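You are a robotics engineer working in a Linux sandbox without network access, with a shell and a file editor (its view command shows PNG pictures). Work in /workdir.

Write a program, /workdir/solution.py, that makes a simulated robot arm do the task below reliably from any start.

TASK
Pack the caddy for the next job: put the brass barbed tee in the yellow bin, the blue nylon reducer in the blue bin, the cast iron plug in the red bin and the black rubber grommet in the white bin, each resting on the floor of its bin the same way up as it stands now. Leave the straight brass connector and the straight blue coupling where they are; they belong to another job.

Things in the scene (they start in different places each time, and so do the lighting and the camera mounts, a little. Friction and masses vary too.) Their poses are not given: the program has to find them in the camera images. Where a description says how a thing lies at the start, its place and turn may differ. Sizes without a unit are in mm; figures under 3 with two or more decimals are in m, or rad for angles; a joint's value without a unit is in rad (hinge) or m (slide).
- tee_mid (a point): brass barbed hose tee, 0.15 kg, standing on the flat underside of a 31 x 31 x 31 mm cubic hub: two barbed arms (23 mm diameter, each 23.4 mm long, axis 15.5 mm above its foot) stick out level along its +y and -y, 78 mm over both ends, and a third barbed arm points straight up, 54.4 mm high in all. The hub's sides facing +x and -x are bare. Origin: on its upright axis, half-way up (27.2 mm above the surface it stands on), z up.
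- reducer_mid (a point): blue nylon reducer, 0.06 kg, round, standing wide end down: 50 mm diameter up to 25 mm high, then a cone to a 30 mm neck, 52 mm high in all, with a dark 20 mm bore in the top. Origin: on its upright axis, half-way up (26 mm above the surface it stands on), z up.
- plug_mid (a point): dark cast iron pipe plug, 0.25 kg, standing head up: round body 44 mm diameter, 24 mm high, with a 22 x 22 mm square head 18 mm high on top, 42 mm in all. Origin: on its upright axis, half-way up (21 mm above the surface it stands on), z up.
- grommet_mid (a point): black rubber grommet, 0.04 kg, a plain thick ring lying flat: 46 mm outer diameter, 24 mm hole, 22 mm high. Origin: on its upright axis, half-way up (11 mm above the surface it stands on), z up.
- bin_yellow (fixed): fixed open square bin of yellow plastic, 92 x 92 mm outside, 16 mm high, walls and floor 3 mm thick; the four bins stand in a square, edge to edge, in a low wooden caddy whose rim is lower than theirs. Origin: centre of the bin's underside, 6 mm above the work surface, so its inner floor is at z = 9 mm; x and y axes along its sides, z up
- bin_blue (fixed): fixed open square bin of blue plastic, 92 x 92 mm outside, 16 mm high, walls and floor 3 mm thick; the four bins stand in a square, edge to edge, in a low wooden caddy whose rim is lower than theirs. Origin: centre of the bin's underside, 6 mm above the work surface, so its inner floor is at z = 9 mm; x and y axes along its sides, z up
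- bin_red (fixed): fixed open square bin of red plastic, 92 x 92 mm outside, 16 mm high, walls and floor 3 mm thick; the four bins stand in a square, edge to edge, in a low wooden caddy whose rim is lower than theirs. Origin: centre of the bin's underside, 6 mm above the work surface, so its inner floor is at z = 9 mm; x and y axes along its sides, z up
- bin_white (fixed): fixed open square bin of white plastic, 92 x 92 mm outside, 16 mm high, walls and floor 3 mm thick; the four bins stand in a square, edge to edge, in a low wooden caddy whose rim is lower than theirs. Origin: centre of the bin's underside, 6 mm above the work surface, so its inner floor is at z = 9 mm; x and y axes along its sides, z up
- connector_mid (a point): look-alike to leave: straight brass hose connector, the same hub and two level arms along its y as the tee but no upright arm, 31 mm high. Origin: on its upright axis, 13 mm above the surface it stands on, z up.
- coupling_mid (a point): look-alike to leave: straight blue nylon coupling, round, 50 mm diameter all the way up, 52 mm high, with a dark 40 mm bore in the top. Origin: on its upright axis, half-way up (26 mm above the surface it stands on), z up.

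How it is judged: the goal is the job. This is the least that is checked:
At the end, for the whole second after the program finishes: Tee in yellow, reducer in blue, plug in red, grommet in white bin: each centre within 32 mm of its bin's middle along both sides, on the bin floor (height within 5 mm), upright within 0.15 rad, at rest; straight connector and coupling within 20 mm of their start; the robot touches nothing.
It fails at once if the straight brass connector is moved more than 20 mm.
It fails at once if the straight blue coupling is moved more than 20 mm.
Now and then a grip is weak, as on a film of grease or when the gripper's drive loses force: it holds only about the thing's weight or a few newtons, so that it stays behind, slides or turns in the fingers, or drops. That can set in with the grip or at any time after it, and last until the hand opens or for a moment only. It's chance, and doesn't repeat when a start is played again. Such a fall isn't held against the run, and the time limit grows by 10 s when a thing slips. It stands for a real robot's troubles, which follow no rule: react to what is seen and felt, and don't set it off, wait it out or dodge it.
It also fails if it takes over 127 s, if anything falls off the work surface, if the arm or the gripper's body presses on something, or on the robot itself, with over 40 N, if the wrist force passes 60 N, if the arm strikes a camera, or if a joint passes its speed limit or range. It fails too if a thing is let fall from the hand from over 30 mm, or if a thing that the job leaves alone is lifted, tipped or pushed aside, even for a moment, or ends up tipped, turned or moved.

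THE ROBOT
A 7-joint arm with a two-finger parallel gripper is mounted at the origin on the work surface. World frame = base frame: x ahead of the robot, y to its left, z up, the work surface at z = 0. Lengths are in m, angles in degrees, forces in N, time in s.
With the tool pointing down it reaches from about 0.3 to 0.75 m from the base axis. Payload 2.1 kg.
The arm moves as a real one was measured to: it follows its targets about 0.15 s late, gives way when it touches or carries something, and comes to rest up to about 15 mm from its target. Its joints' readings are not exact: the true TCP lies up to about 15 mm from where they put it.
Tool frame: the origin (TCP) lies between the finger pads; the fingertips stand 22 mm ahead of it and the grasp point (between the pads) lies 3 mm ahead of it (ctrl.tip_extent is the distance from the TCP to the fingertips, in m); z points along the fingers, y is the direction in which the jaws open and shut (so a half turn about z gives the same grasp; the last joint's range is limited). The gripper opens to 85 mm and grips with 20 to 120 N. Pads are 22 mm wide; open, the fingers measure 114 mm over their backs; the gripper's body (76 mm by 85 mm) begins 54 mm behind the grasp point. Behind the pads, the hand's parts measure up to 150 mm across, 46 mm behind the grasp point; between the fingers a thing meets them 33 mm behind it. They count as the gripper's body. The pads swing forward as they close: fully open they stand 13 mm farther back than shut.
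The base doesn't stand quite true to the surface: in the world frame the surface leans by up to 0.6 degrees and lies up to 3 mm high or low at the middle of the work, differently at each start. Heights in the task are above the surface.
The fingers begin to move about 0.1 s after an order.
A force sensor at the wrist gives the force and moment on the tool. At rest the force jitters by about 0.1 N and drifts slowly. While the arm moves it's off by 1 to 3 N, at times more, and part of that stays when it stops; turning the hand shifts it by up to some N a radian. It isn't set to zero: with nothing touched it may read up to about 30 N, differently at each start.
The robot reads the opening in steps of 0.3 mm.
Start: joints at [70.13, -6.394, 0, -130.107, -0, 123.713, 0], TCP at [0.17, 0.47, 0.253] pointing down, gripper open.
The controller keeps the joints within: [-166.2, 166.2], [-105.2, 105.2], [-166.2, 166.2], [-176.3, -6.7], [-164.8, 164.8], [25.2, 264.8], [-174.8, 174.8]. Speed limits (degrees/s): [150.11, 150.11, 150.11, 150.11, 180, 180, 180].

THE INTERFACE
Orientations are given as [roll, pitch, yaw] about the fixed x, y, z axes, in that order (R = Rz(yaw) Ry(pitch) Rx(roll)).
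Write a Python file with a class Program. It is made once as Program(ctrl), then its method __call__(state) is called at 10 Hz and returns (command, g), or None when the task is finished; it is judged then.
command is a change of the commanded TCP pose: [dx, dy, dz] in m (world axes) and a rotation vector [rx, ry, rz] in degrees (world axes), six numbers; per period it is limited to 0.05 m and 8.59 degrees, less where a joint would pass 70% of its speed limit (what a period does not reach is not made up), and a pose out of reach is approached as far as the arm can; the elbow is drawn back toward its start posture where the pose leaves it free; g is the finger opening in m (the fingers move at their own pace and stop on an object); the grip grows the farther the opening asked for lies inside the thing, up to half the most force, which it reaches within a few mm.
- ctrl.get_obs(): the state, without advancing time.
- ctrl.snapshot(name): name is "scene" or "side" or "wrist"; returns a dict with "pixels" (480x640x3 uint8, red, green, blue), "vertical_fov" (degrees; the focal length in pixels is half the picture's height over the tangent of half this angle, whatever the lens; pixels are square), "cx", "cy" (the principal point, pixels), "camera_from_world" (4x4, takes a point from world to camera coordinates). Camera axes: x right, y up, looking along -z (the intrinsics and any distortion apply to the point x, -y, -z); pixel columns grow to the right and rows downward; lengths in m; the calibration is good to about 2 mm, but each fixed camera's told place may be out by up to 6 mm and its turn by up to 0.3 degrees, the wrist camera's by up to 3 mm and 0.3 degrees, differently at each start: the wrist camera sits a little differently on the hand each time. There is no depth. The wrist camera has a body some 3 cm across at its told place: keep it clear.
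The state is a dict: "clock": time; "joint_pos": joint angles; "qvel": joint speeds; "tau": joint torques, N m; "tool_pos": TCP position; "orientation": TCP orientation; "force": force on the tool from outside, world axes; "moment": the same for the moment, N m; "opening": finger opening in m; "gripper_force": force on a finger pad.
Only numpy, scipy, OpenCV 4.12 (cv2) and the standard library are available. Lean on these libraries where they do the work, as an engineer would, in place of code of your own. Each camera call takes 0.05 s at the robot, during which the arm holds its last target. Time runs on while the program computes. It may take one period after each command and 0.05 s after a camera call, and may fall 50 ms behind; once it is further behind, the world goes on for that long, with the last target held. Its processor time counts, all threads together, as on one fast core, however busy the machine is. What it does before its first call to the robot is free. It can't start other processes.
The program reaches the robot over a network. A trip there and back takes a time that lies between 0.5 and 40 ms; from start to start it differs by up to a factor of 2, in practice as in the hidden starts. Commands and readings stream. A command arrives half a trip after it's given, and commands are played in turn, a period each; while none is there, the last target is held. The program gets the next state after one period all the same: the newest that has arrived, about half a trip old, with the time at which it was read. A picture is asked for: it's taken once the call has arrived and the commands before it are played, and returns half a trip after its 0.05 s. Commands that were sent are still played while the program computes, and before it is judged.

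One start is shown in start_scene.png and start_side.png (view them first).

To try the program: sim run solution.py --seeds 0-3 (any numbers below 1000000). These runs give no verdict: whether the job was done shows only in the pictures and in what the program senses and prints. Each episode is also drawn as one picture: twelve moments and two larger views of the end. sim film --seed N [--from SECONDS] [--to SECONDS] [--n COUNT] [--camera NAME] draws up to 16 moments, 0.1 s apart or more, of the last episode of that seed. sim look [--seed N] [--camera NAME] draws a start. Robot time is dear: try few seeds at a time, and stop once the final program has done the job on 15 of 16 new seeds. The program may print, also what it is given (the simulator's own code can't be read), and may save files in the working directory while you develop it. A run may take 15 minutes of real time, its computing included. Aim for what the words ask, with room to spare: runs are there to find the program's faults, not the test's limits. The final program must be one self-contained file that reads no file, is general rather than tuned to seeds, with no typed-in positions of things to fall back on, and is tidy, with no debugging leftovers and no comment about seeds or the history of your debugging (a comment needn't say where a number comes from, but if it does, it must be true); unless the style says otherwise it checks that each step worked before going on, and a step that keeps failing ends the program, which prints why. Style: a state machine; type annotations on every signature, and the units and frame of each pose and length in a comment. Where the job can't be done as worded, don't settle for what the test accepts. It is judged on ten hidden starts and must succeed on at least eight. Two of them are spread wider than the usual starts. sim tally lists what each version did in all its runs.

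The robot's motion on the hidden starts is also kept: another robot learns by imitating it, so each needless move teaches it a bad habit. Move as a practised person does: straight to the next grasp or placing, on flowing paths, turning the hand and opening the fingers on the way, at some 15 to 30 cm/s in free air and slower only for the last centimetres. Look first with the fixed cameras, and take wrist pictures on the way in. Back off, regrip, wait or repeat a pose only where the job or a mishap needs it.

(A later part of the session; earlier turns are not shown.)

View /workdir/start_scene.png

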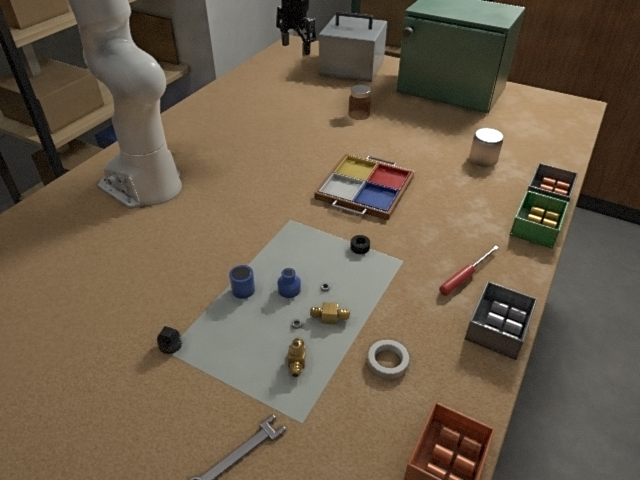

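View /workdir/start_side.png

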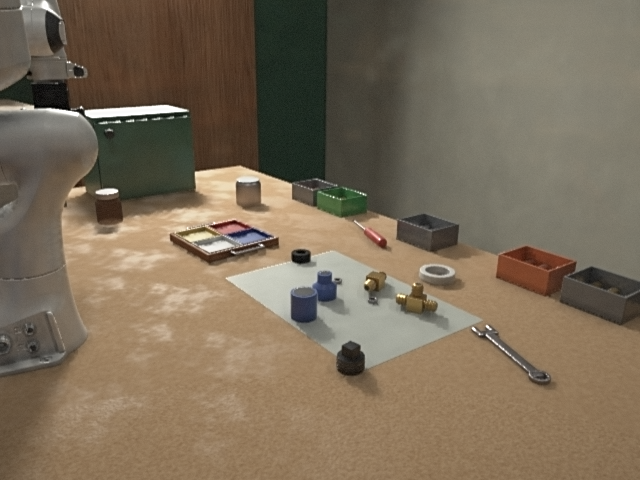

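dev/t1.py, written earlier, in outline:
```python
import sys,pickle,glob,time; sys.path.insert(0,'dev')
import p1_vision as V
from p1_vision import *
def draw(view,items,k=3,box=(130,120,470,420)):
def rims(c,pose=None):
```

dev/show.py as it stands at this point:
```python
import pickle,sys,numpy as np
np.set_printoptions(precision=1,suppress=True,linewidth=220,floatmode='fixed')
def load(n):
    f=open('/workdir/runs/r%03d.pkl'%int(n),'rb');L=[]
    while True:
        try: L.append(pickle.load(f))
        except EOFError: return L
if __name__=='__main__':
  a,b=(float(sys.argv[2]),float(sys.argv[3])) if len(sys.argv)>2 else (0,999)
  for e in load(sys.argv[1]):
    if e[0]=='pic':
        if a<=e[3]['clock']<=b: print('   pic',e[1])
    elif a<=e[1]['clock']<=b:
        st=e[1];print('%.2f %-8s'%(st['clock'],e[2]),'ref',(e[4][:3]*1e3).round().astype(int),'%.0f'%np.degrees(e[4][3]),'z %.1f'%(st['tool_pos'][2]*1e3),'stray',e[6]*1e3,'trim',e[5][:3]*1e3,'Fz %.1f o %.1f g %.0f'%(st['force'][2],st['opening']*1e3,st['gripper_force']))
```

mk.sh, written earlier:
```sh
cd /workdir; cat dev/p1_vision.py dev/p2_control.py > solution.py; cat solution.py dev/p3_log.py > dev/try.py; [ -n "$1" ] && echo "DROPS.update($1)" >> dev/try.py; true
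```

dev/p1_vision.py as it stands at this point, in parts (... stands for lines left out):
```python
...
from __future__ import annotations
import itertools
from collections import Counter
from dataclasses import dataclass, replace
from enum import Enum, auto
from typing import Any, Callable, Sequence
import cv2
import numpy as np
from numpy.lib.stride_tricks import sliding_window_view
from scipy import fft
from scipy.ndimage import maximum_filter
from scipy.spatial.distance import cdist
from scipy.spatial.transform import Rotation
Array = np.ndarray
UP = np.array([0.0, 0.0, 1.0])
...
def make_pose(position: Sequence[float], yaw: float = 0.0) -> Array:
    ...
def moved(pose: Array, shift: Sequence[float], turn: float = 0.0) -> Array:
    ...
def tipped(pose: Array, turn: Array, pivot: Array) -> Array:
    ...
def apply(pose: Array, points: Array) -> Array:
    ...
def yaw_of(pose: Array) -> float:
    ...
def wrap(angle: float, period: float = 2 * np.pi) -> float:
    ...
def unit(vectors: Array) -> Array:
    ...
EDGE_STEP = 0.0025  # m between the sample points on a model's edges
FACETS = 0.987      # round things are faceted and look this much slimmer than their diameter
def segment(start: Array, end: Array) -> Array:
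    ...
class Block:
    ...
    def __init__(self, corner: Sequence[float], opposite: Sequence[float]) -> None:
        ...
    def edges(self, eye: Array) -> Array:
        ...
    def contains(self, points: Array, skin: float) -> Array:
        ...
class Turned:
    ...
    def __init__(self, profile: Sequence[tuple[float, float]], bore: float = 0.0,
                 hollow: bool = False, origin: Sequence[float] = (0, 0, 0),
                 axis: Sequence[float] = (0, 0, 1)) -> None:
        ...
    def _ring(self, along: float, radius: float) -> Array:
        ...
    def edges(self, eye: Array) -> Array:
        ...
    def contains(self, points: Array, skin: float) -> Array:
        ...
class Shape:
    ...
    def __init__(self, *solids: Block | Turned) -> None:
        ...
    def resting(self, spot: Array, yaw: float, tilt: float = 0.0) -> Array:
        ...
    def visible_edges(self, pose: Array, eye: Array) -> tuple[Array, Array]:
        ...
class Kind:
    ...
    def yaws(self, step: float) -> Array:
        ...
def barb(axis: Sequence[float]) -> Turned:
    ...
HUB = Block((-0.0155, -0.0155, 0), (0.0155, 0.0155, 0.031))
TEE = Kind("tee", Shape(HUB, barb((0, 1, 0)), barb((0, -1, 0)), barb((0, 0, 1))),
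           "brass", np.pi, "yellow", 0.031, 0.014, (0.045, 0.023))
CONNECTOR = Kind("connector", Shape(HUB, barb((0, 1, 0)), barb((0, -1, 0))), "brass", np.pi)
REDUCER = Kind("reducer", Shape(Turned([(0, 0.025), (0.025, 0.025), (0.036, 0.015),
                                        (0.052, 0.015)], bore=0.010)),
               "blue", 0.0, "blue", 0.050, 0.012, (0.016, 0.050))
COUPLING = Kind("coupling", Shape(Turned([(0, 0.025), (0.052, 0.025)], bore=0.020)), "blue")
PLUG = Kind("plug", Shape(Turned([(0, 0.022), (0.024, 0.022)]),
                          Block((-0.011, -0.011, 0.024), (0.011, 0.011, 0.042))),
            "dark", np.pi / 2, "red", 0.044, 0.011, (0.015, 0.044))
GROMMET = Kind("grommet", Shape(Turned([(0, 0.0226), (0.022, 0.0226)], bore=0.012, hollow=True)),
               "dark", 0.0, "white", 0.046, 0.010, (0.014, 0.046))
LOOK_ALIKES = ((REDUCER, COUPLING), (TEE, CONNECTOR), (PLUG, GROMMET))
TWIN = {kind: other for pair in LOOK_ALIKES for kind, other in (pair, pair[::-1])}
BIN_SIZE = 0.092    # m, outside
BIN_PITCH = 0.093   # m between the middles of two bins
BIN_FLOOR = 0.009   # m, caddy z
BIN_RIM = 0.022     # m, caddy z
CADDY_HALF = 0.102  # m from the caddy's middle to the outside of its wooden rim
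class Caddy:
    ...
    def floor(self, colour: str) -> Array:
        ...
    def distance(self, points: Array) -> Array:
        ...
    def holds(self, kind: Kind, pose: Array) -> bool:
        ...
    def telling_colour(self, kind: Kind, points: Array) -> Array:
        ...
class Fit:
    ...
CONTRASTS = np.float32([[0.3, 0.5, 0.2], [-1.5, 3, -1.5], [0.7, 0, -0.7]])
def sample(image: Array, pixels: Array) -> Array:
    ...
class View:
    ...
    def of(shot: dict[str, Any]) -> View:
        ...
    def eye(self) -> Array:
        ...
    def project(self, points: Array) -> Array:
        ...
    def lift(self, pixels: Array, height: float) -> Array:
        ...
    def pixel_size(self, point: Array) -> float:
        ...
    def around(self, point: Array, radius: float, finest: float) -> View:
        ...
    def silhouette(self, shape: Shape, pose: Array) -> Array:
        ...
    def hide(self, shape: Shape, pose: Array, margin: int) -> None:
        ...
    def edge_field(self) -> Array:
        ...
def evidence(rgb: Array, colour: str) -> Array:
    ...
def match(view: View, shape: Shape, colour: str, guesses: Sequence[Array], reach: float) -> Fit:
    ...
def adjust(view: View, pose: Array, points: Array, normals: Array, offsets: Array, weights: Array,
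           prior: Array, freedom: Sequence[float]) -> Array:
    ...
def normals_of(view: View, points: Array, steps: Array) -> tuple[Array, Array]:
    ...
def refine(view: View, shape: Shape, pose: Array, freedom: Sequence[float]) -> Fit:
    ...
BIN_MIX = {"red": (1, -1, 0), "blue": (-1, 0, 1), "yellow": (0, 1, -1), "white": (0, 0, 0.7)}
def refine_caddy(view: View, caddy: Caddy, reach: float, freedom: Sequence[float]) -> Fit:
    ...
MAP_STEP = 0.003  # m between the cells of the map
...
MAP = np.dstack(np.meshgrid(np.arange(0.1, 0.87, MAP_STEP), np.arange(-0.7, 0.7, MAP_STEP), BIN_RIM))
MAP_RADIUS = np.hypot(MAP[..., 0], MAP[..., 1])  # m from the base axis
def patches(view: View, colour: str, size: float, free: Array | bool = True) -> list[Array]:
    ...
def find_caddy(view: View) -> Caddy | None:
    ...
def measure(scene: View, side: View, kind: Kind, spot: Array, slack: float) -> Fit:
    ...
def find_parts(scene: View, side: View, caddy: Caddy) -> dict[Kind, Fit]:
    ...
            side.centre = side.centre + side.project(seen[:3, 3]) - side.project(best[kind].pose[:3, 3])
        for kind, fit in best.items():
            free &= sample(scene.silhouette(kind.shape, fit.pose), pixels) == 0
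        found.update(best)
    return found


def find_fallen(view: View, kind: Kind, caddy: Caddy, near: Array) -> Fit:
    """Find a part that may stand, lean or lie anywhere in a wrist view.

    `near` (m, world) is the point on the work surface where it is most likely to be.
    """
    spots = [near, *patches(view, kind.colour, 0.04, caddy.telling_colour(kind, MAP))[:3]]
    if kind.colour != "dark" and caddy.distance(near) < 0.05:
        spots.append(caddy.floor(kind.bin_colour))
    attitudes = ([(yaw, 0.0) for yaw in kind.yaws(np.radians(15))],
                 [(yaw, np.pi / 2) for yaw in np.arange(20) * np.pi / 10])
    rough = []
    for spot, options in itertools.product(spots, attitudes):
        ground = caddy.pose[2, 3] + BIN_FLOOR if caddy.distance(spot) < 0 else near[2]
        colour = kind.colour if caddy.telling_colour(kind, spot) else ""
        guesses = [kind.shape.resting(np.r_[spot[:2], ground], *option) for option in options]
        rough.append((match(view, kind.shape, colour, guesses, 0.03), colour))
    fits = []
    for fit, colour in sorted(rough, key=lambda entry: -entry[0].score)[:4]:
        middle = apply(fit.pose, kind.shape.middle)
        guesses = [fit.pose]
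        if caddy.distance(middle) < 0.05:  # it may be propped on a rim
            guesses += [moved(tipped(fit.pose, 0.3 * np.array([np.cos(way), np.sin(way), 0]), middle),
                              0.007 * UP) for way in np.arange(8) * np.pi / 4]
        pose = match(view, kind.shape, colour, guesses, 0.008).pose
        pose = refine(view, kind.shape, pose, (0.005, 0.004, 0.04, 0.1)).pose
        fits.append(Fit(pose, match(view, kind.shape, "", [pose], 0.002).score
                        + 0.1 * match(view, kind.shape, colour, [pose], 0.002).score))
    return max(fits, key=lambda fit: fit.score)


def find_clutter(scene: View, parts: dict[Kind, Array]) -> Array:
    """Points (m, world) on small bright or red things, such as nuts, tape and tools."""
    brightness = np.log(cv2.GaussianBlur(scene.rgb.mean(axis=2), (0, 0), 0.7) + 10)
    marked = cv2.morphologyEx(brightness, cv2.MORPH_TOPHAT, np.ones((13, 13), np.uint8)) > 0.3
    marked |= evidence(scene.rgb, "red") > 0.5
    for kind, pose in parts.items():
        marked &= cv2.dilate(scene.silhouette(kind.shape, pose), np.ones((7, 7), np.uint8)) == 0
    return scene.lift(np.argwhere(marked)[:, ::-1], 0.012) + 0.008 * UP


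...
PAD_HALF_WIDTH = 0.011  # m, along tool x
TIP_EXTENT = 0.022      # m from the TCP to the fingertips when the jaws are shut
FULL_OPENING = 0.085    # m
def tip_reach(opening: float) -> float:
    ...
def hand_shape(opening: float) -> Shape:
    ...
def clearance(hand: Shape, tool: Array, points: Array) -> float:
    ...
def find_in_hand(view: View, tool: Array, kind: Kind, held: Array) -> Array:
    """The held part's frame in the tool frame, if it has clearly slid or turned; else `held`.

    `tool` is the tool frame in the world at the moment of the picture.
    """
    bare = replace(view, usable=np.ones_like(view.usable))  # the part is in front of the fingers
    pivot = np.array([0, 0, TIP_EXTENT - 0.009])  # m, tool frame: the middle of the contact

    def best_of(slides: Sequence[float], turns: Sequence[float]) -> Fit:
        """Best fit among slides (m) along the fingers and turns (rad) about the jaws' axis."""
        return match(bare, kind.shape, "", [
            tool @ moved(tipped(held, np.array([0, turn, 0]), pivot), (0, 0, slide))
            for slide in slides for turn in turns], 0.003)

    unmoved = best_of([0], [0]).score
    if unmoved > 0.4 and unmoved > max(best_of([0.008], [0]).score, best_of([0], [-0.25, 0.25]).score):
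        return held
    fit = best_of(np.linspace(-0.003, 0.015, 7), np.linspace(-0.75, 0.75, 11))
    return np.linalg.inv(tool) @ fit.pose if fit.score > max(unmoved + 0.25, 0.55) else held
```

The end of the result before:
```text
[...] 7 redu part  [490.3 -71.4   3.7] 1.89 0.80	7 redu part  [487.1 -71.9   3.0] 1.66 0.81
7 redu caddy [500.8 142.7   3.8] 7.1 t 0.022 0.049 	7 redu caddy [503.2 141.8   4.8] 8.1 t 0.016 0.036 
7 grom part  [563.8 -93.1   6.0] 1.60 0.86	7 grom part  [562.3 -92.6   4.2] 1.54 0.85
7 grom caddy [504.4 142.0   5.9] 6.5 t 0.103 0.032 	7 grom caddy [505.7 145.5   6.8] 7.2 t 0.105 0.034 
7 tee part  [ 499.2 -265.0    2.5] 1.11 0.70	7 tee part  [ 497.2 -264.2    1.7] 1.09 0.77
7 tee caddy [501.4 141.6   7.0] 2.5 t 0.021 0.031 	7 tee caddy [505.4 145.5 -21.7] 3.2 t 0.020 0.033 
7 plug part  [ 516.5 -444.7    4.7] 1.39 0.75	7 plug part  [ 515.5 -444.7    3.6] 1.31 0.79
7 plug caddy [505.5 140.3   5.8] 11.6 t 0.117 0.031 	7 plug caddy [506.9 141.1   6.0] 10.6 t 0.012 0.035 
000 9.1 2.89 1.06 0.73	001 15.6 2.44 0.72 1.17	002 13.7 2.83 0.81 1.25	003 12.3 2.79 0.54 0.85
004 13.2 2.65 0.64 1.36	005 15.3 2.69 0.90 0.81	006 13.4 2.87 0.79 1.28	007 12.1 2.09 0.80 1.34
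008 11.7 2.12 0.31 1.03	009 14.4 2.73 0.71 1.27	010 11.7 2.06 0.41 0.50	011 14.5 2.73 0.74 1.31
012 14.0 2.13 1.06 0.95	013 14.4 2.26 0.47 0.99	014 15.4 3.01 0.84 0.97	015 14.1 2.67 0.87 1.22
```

```bash
cd /workdir; python3 - <<'E'
s=open('dev/p1_vision.py').read()
s=s.replace('''    if unmoved > 0.4 and unmoved > max(best_of([0.008], [0]).score, best_of([0], [-0.25, 0.25]).score):
        return held
''','''    if unmoved > 0.3 and unmoved + 0.2 > max(best_of([0.008], [0]).score,
                                             best_of([0], [-0.25, 0.25]).score):
        return held
''')
open('dev/p1_vision.py','w').write(s)
E
sh dev/mk.sh "dict(tee=-0.06,reducer=0.03,plug=0.11,grommet=0.16)"; sim run dev/try.py --seeds 9-10 | grep -v "  part \|  caddy "
```

```text
seed 9: ran (17.52 s, 1.86 s of it while the program computed)
  peaks (forces smoothed over 0.04 s; joint_speed as a share of its limit): {'wrist_N': 9.77, 'joint_speed': 0.27}
  printed:
    log r009
    0.1 plug yaw 70 room 80 lift 0 [635. -16.  -0.] tilt 0
      TEST DROP
    The plug slipped from the fingers.
      fallen 0.26 [652. 180.  19.] tilt 17
    The plug is not in the wrist camera's view.
      fallen 0.33 [647. 185.  22.] tilt 17
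    The plug is not in the wrist camera's view.
      fallen 0.28 [652. 179.  21.] tilt 17
    The plug is not in the wrist camera's view.
      fallen 0.29 [653. 178.  21.] tilt 17
    The plug is not in the wrist camera's view.
      fallen 0.28 [648. 179.  23.] tilt 17
    The plug is not in the wrist camera's view.
      fallen 0.35 [649. 186.  24.] tilt 17
    13.4 plug yaw 52 room 19 lift 6 [649. 186.  24.] tilt 17
    The plug was not between the fingers as expected.
    Stopped: 6 attempts to find the plug have not done the job.
seed 10: ran (68.67 s, 2.61 s of it while the program computed)
  peaks (forces smoothed over 0.04 s; joint_speed as a share of its limit): {'wrist_N': 24.93, 'joint_speed': 0.44}
  printed:
    log r008
    0.1 tee yaw 4 room 32 lift 0 [442. -63.   0.] tilt 0
      TEST DROP
    The tee slipped from the fingers.
      fallen 0.65 [492.  10.  14.] tilt 89
    7.0 tee yaw 146 room 0 lift 0 [492.  10.  14.] tilt 89
    The tee could not be reached: the fingers met something.
      fallen 0.68 [483.  15.  15.] tilt 90
    11.4 tee yaw 146 room 6 lift 0 [483.  15.  15.] tilt 90
      contact [-2.7  2.1  7.9] 7 N held [43.9  0.  11.2]
    The tee had toppled and has been stood up.
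      fallen 0.52 [ 381. -483.    1.] tilt 1
    19.4 tee yaw -55 room 1000 lift 0 [ 381. -483.    1.] tilt 1
      contact [-0.7 -0.4 -3.1] 6 N held [ 0.3  0.  34.1]
      check [ 0.6 -1.3  0.6] tilt 0.7 0.83 0.70
    27.7 reducer yaw -52 room 33 lift 0 [ 637. -141.    0.] tilt 0
      TEST DROP
    The reducer touched down too early.
      contact [-3.6  3.2 24.4] 18 N held [-0.4  0.  27.4]
    The reducer slipped from the fingers.
      fallen 0.72 [425. 227.  13.] tilt 1
    35.1 plug yaw -52 room 34 lift 0 [ 432. -181.    1.] tilt 0
      TEST DROP
    The plug slipped from the fingers.
      fallen 0.56 [530. 329.  21.] tilt 16
    41.9 plug yaw -52 room 14 lift 6 [530. 329.  21.] tilt 16
    The plug was not between the fingers as expected.
      fallen 0.40 [542. 339.  36.] tilt 90
    45.5 plug yaw 18 room 10 lift 6 [542. 339.  36.] tilt 90
    The plug is not where it was seen.
      fallen 0.55 [532. 324.  23.] tilt 18
    48.0 plug yaw 18 room 15 lift 6 [532. 324.  23.] tilt 18
    The plug was not between the fingers as expected.
      fallen 0.57 [532. 322.  23.] tilt 18
    51.0 plug yaw 18 room 14 lift 6 [532. 322.  23.] tilt 18
      contact [-1.6  0.2  3.8] 4 N held [ 0.2  0.  36. ]
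      check [ 1.8 -1.5 -0.1] tilt 0.2 0.37 0.52
    54.9 grommet yaw 38 room 1000 lift 0 [ 573. -226.    1.] tilt 0
      TEST DROP
    The grommet slipped from the fingers.
      fallen 0.86 [451. 270.  25.] tilt 18
    61.9 grommet yaw 58 room 15 lift 6 [451. 270.  25.] tilt 18
      contact [ 0.3 -0.  -4.2] 7 N held [ 6.   0.  31.6]
      check [ 1.7  1.3 -1.7] tilt 0.7 1.01 0.87
    All four parts stand in their bins.
seed 9 drawn, picture: /workdir/pics/film_27_9.png
seed 10 drawn, picture: /workdir/pics/film_27_10.png
2 run
```

```bash
cd /workdir; cat > dev/t12.py <<'E'
import sys; sys.path.insert(0,'dev')
from t1 import *
from show import load
K={k.name:k for p in LOOK_ALIKES for k in p};ims=[]
for n in sys.argv[1:]:
  L=load(n)
  for i,e in enumerate(L):
    if e[0]!='pic' or e[1]!='wrist' or e[4]!='SEARCH': continue
    v=View.of(e[2]);tool=v.camera@np.linalg.inv(e[10]);v.hide(hand_shape(e[3]['opening']),tool,8);k=K[e[5]]
    for q,p in e[6].items(): v.hide(K[q].shape,p,4)
    s=[x for x in L[:i] if x[0]=='tick'][-1][4];near=s[:3]-.14*UP
    c=Caddy(e[7],e[8])
    if c.distance(near)<0: c.pose=refine_caddy(v,c,.02,(.015,.002,0,.04)).pose
    t=time.process_time();f=find_fallen(v,k,c,near);tl=np.degrees(np.arccos(min(1,f.pose[2,2])))
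    print(n,len(ims),k.name,'%.2f'%f.score,(f.pose[:3,3]*1e3).round(),'%.0f'%tl,'t %.2f'%(time.process_time()-t))
    u=np.clip(v.project(apply(f.pose,k.shape.middle)),(110,110),(530,370)).astype(int)
    im=draw(v,[('%d'%len(ims),k.shape.visible_edges(f.pose,v.eye)[0])],2,(u[0]-100,u[1]-100,u[0]+100,u[1]+100));ims.append(im)
while len(ims)%5: ims.append(ims[0]*0)
cv2.imwrite('pics/w.png',np.vstack([np.hstack(ims[i:i+5]) for i in range(0,len(ims),5)]))
E
python3 dev/t12.py 8 9; sim film --seed 10 --from 4 --to 19.5 --n 16
```

View /workdir/pics/w.png

```text
8 0 tee 0.65 [492.0  10.0  14.0] 89 t 0.43
8 1 tee 0.68 [484.0  15.0  15.0] 90 t 0.40
8 2 tee 0.52 [ 381.0 -483.0    1.0] 1 t 0.40
8 3 reducer 0.72 [425.0 227.0  13.0] 1 t 0.30
8 4 plug 0.56 [530.0 329.0  21.0] 16 t 0.39
8 5 plug 0.40 [542.0 339.0  36.0] 90 t 0.31
8 6 plug 0.55 [532.0 324.0  23.0] 18 t 0.35
8 7 plug 0.57 [532.0 322.0  23.0] 18 t 0.35
8 8 grommet 0.86 [451.0 270.0  25.0] 18 t 0.28
9 9 plug 0.26 [652.0 180.0  19.0] 17 t 0.37
9 10 plug 0.33 [647.0 185.0  22.0] 17 t 0.37
9 11 plug 0.28 [652.0 179.0  21.0] 17 t 0.35
9 12 plug 0.29 [653.0 178.0  21.0] 17 t 0.37
9 13 plug 0.28 [648.0 179.0  23.0] 17 t 0.36
9 14 plug 0.35 [649.0 186.0  24.0] 17 t 0.36
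picture: /workdir/pics/part_0_10.png
```

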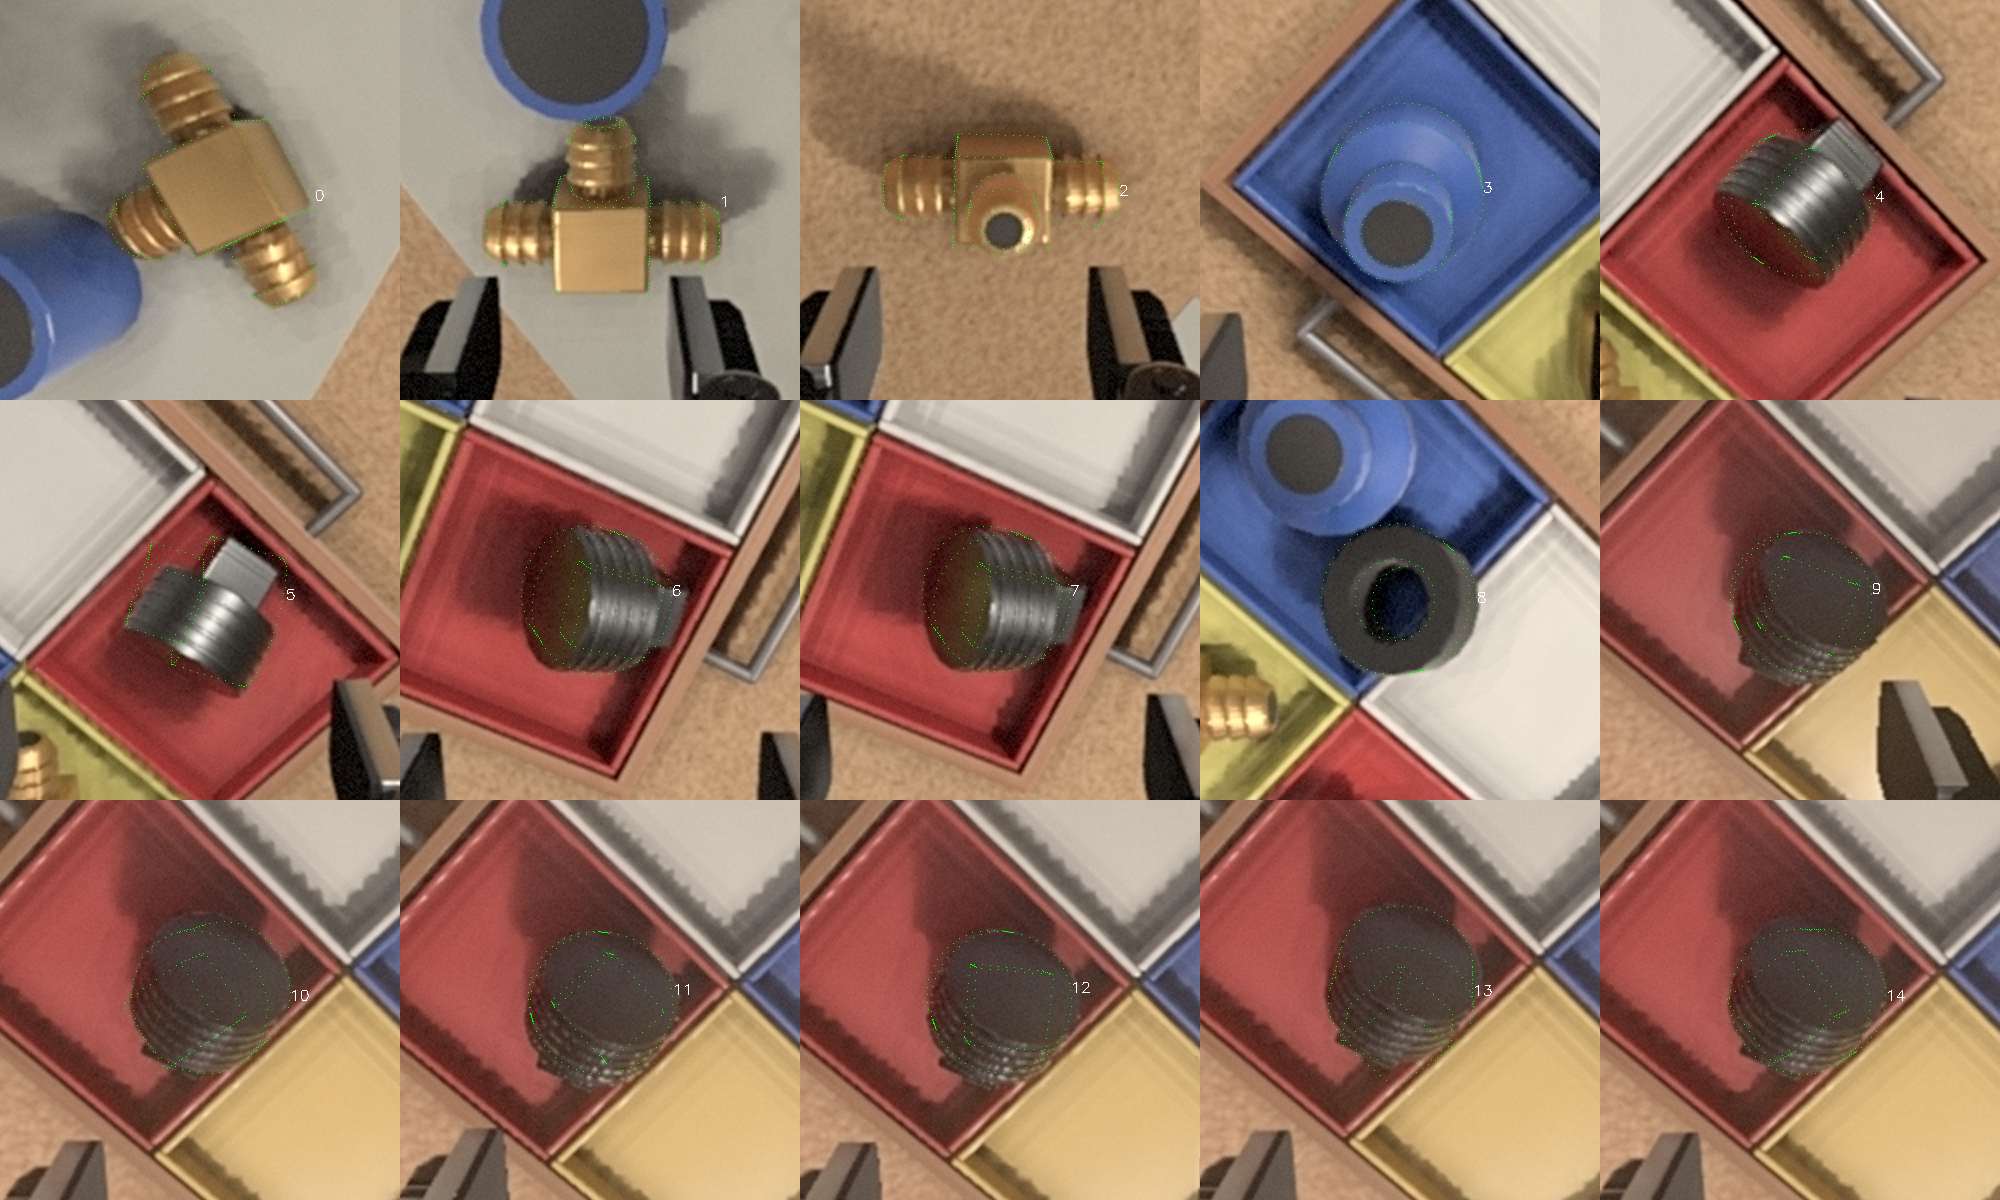

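View /workdir/pics/part_0_10.png

View /workdir/pics/film_27_10.png

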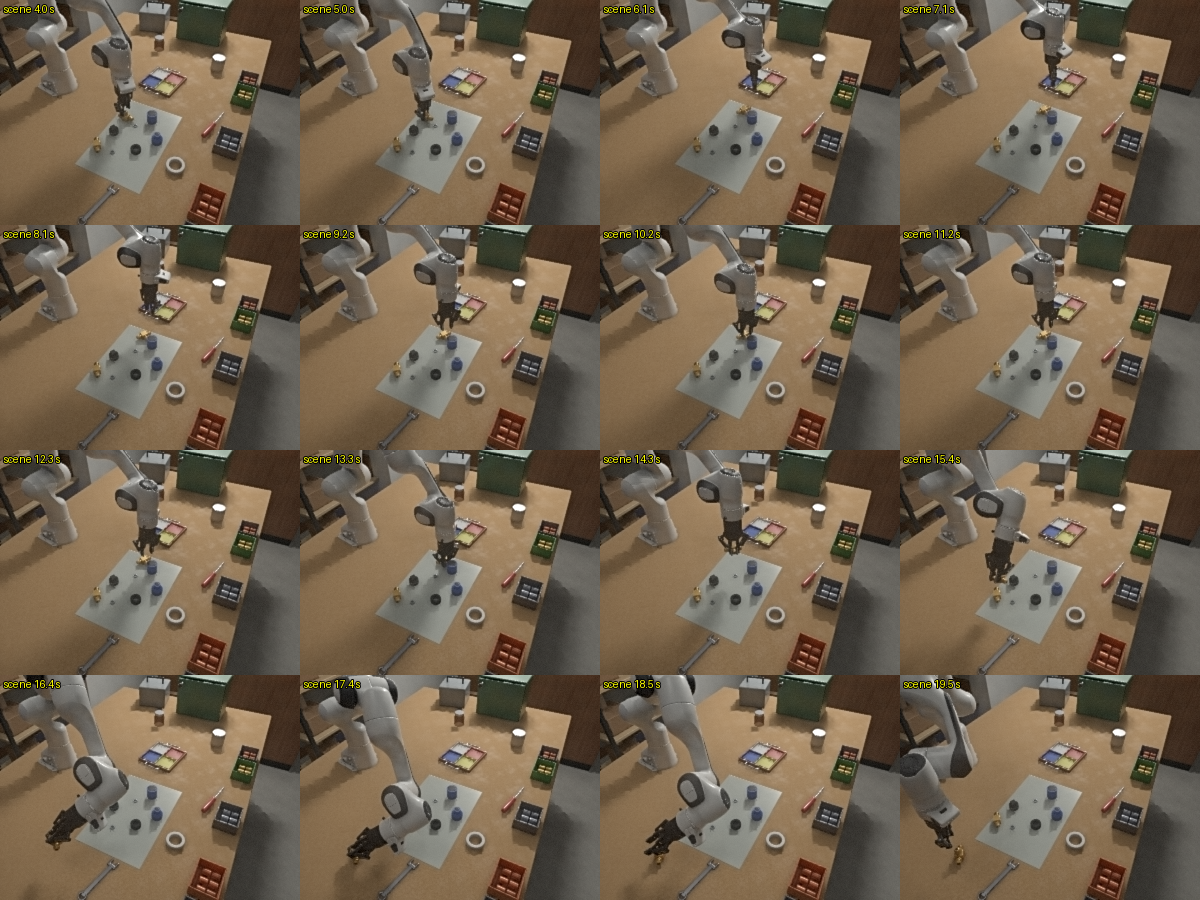

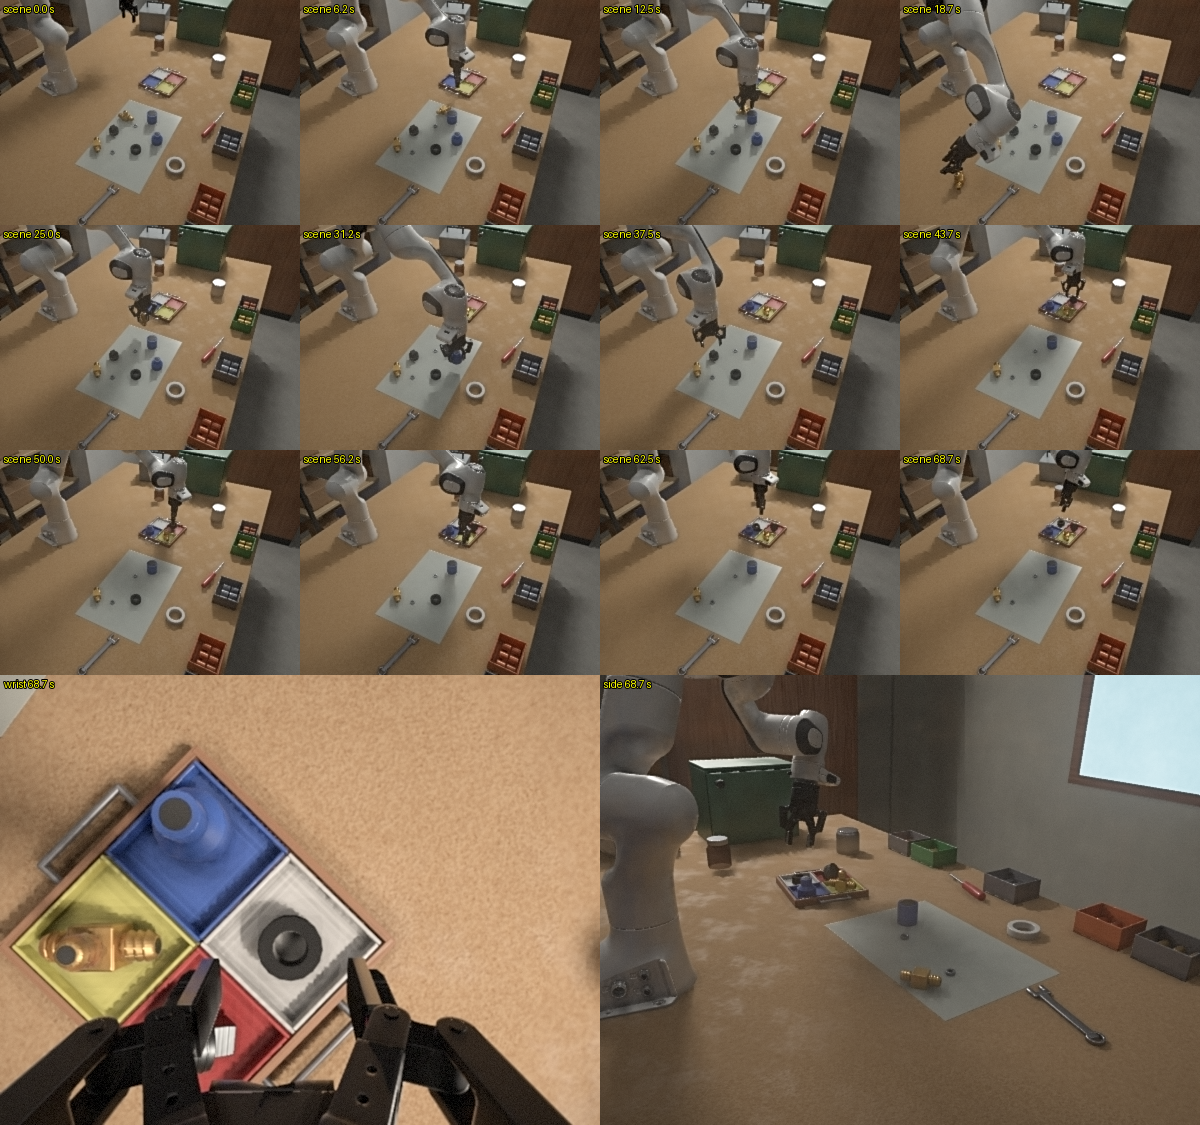

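```bash
cd /workdir; python3 - <<'E'
s=open('dev/p1_vision.py').read()
a=s.index("def find_fallen(");b=s.index("def find_clutter(")
s=s[:a]+'''def attitudes(kind: Kind) -> list[list[tuple[float, float]]]:
    """Heading and tilt (rad) of the ways in which a dropped part may come to rest, in groups."""
    tilts = (np.pi / 2,) if kind is TEE else (0.35, 0.9, np.pi / 2, 2.0, 2.45, 2.85)
    return [[(yaw, 0.0) for yaw in kind.yaws(np.radians(15))],
            *([(yaw, tilt) for yaw in np.linspace(0, 2 * np.pi, round(20 * np.sin(tilt)), False)]
              for tilt in tilts)]


def settle(view: View, kind: Kind, colour: str, fit: Fit) -> Fit:
    """Improve a rough fit by tipping, spinning and raising the model in ever smaller steps."""
    for step in (0.25, 0.15, 0.08):  # rad
        middle = apply(fit.pose, kind.shape.middle)
        axes = [*np.eye(3), 2 * fit.pose[:3, 2]]
        guesses = [tipped(fit.pose, way * step * axis, middle) for axis in axes for way in (-1, 1)]
        guesses += [moved(fit.pose, UP * rise) for rise in (-0.005, 0.0, 0.005)]
        fit = match(view, kind.shape, colour, guesses, 0.005)
    pose = refine(view, kind.shape, fit.pose, (0.005, 0.005, 0.1, 0.1)).pose
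    return Fit(pose, match(view, kind.shape, colour, [pose], 0.002).score)


def find_fallen(view: View, kind: Kind, caddy: Caddy, near: Array) -> Fit:
    """Find a part that may stand, lean or lie anywhere in a wrist view; scored on its edges.

    `near` (m, world) is the point on the work surface where it is most likely to be.
    """
    spots = [*patches(view, kind.colour, 0.04, caddy.telling_colour(kind, MAP))[:2], near]
    if kind.colour != "dark" and caddy.distance(near) < 0.05:
        spots.append(caddy.floor(kind.bin_colour))
    spots = [spot for index, spot in enumerate(spots)
             if all(np.linalg.norm((spot - earlier)[:2]) > 0.02 for earlier in spots[:index])]
    rough = []
    for spot, options in itertools.product(spots, attitudes(kind)):
        ground = caddy.pose[2, 3] + BIN_FLOOR if caddy.distance(spot) < 0 else near[2]
        colour = kind.colour if caddy.telling_colour(kind, spot) else ""
        guesses = [kind.shape.resting(np.r_[spot[:2], ground], *option) for option in options]
        rough.append((colour, match(view, kind.shape, colour, guesses, 0.028)))
    rough.sort(key=lambda entry: -entry[1].score)
    best = max((settle(view, kind, *entry) for entry in rough[:5]), key=lambda fit: fit.score)
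    return Fit(best.pose, match(view, kind.shape, "", [best.pose], 0.002).score)


'''+s[b:]
open('dev/p1_vision.py','w').write(s)
E
python3 dev/t12.py 8 9
```

View /workdir/pics/w.png

```text
8 0 tee 0.45 [492.0  10.0  13.0] 86 t 0.80
8 1 tee 0.64 [483.0  19.0   5.0] 85 t 0.80
8 2 tee 0.61 [ 380.0 -481.0   -4.0] 4 t 0.42
8 3 reducer 0.68 [426.0 226.0  11.0] 1 t 0.60
8 4 plug 0.59 [530.0 326.0  13.0] 17 t 0.88
8 5 plug 0.51 [534.0 318.0  20.0] 34 t 0.90
8 6 plug 0.60 [532.0 323.0  15.0] 15 t 0.78
8 7 plug 0.58 [534.0 325.0  13.0] 11 t 0.71
8 8 grommet 0.80 [450.0 271.0  23.0] 21 t 0.78
9 9 plug 0.42 [644.0 172.0  54.0] 147 t 1.21
9 10 plug 0.49 [642.0 177.0  63.0] 163 t 1.11
9 11 plug 0.47 [642.0 178.0  62.0] 169 t 0.97
9 12 plug 0.46 [643.0 177.0  62.0] 167 t 0.76
9 13 plug 0.43 [640.0 177.0  46.0] 124 t 0.88
9 14 plug 0.47 [642.0 177.0  62.0] 151 t 0.89
```

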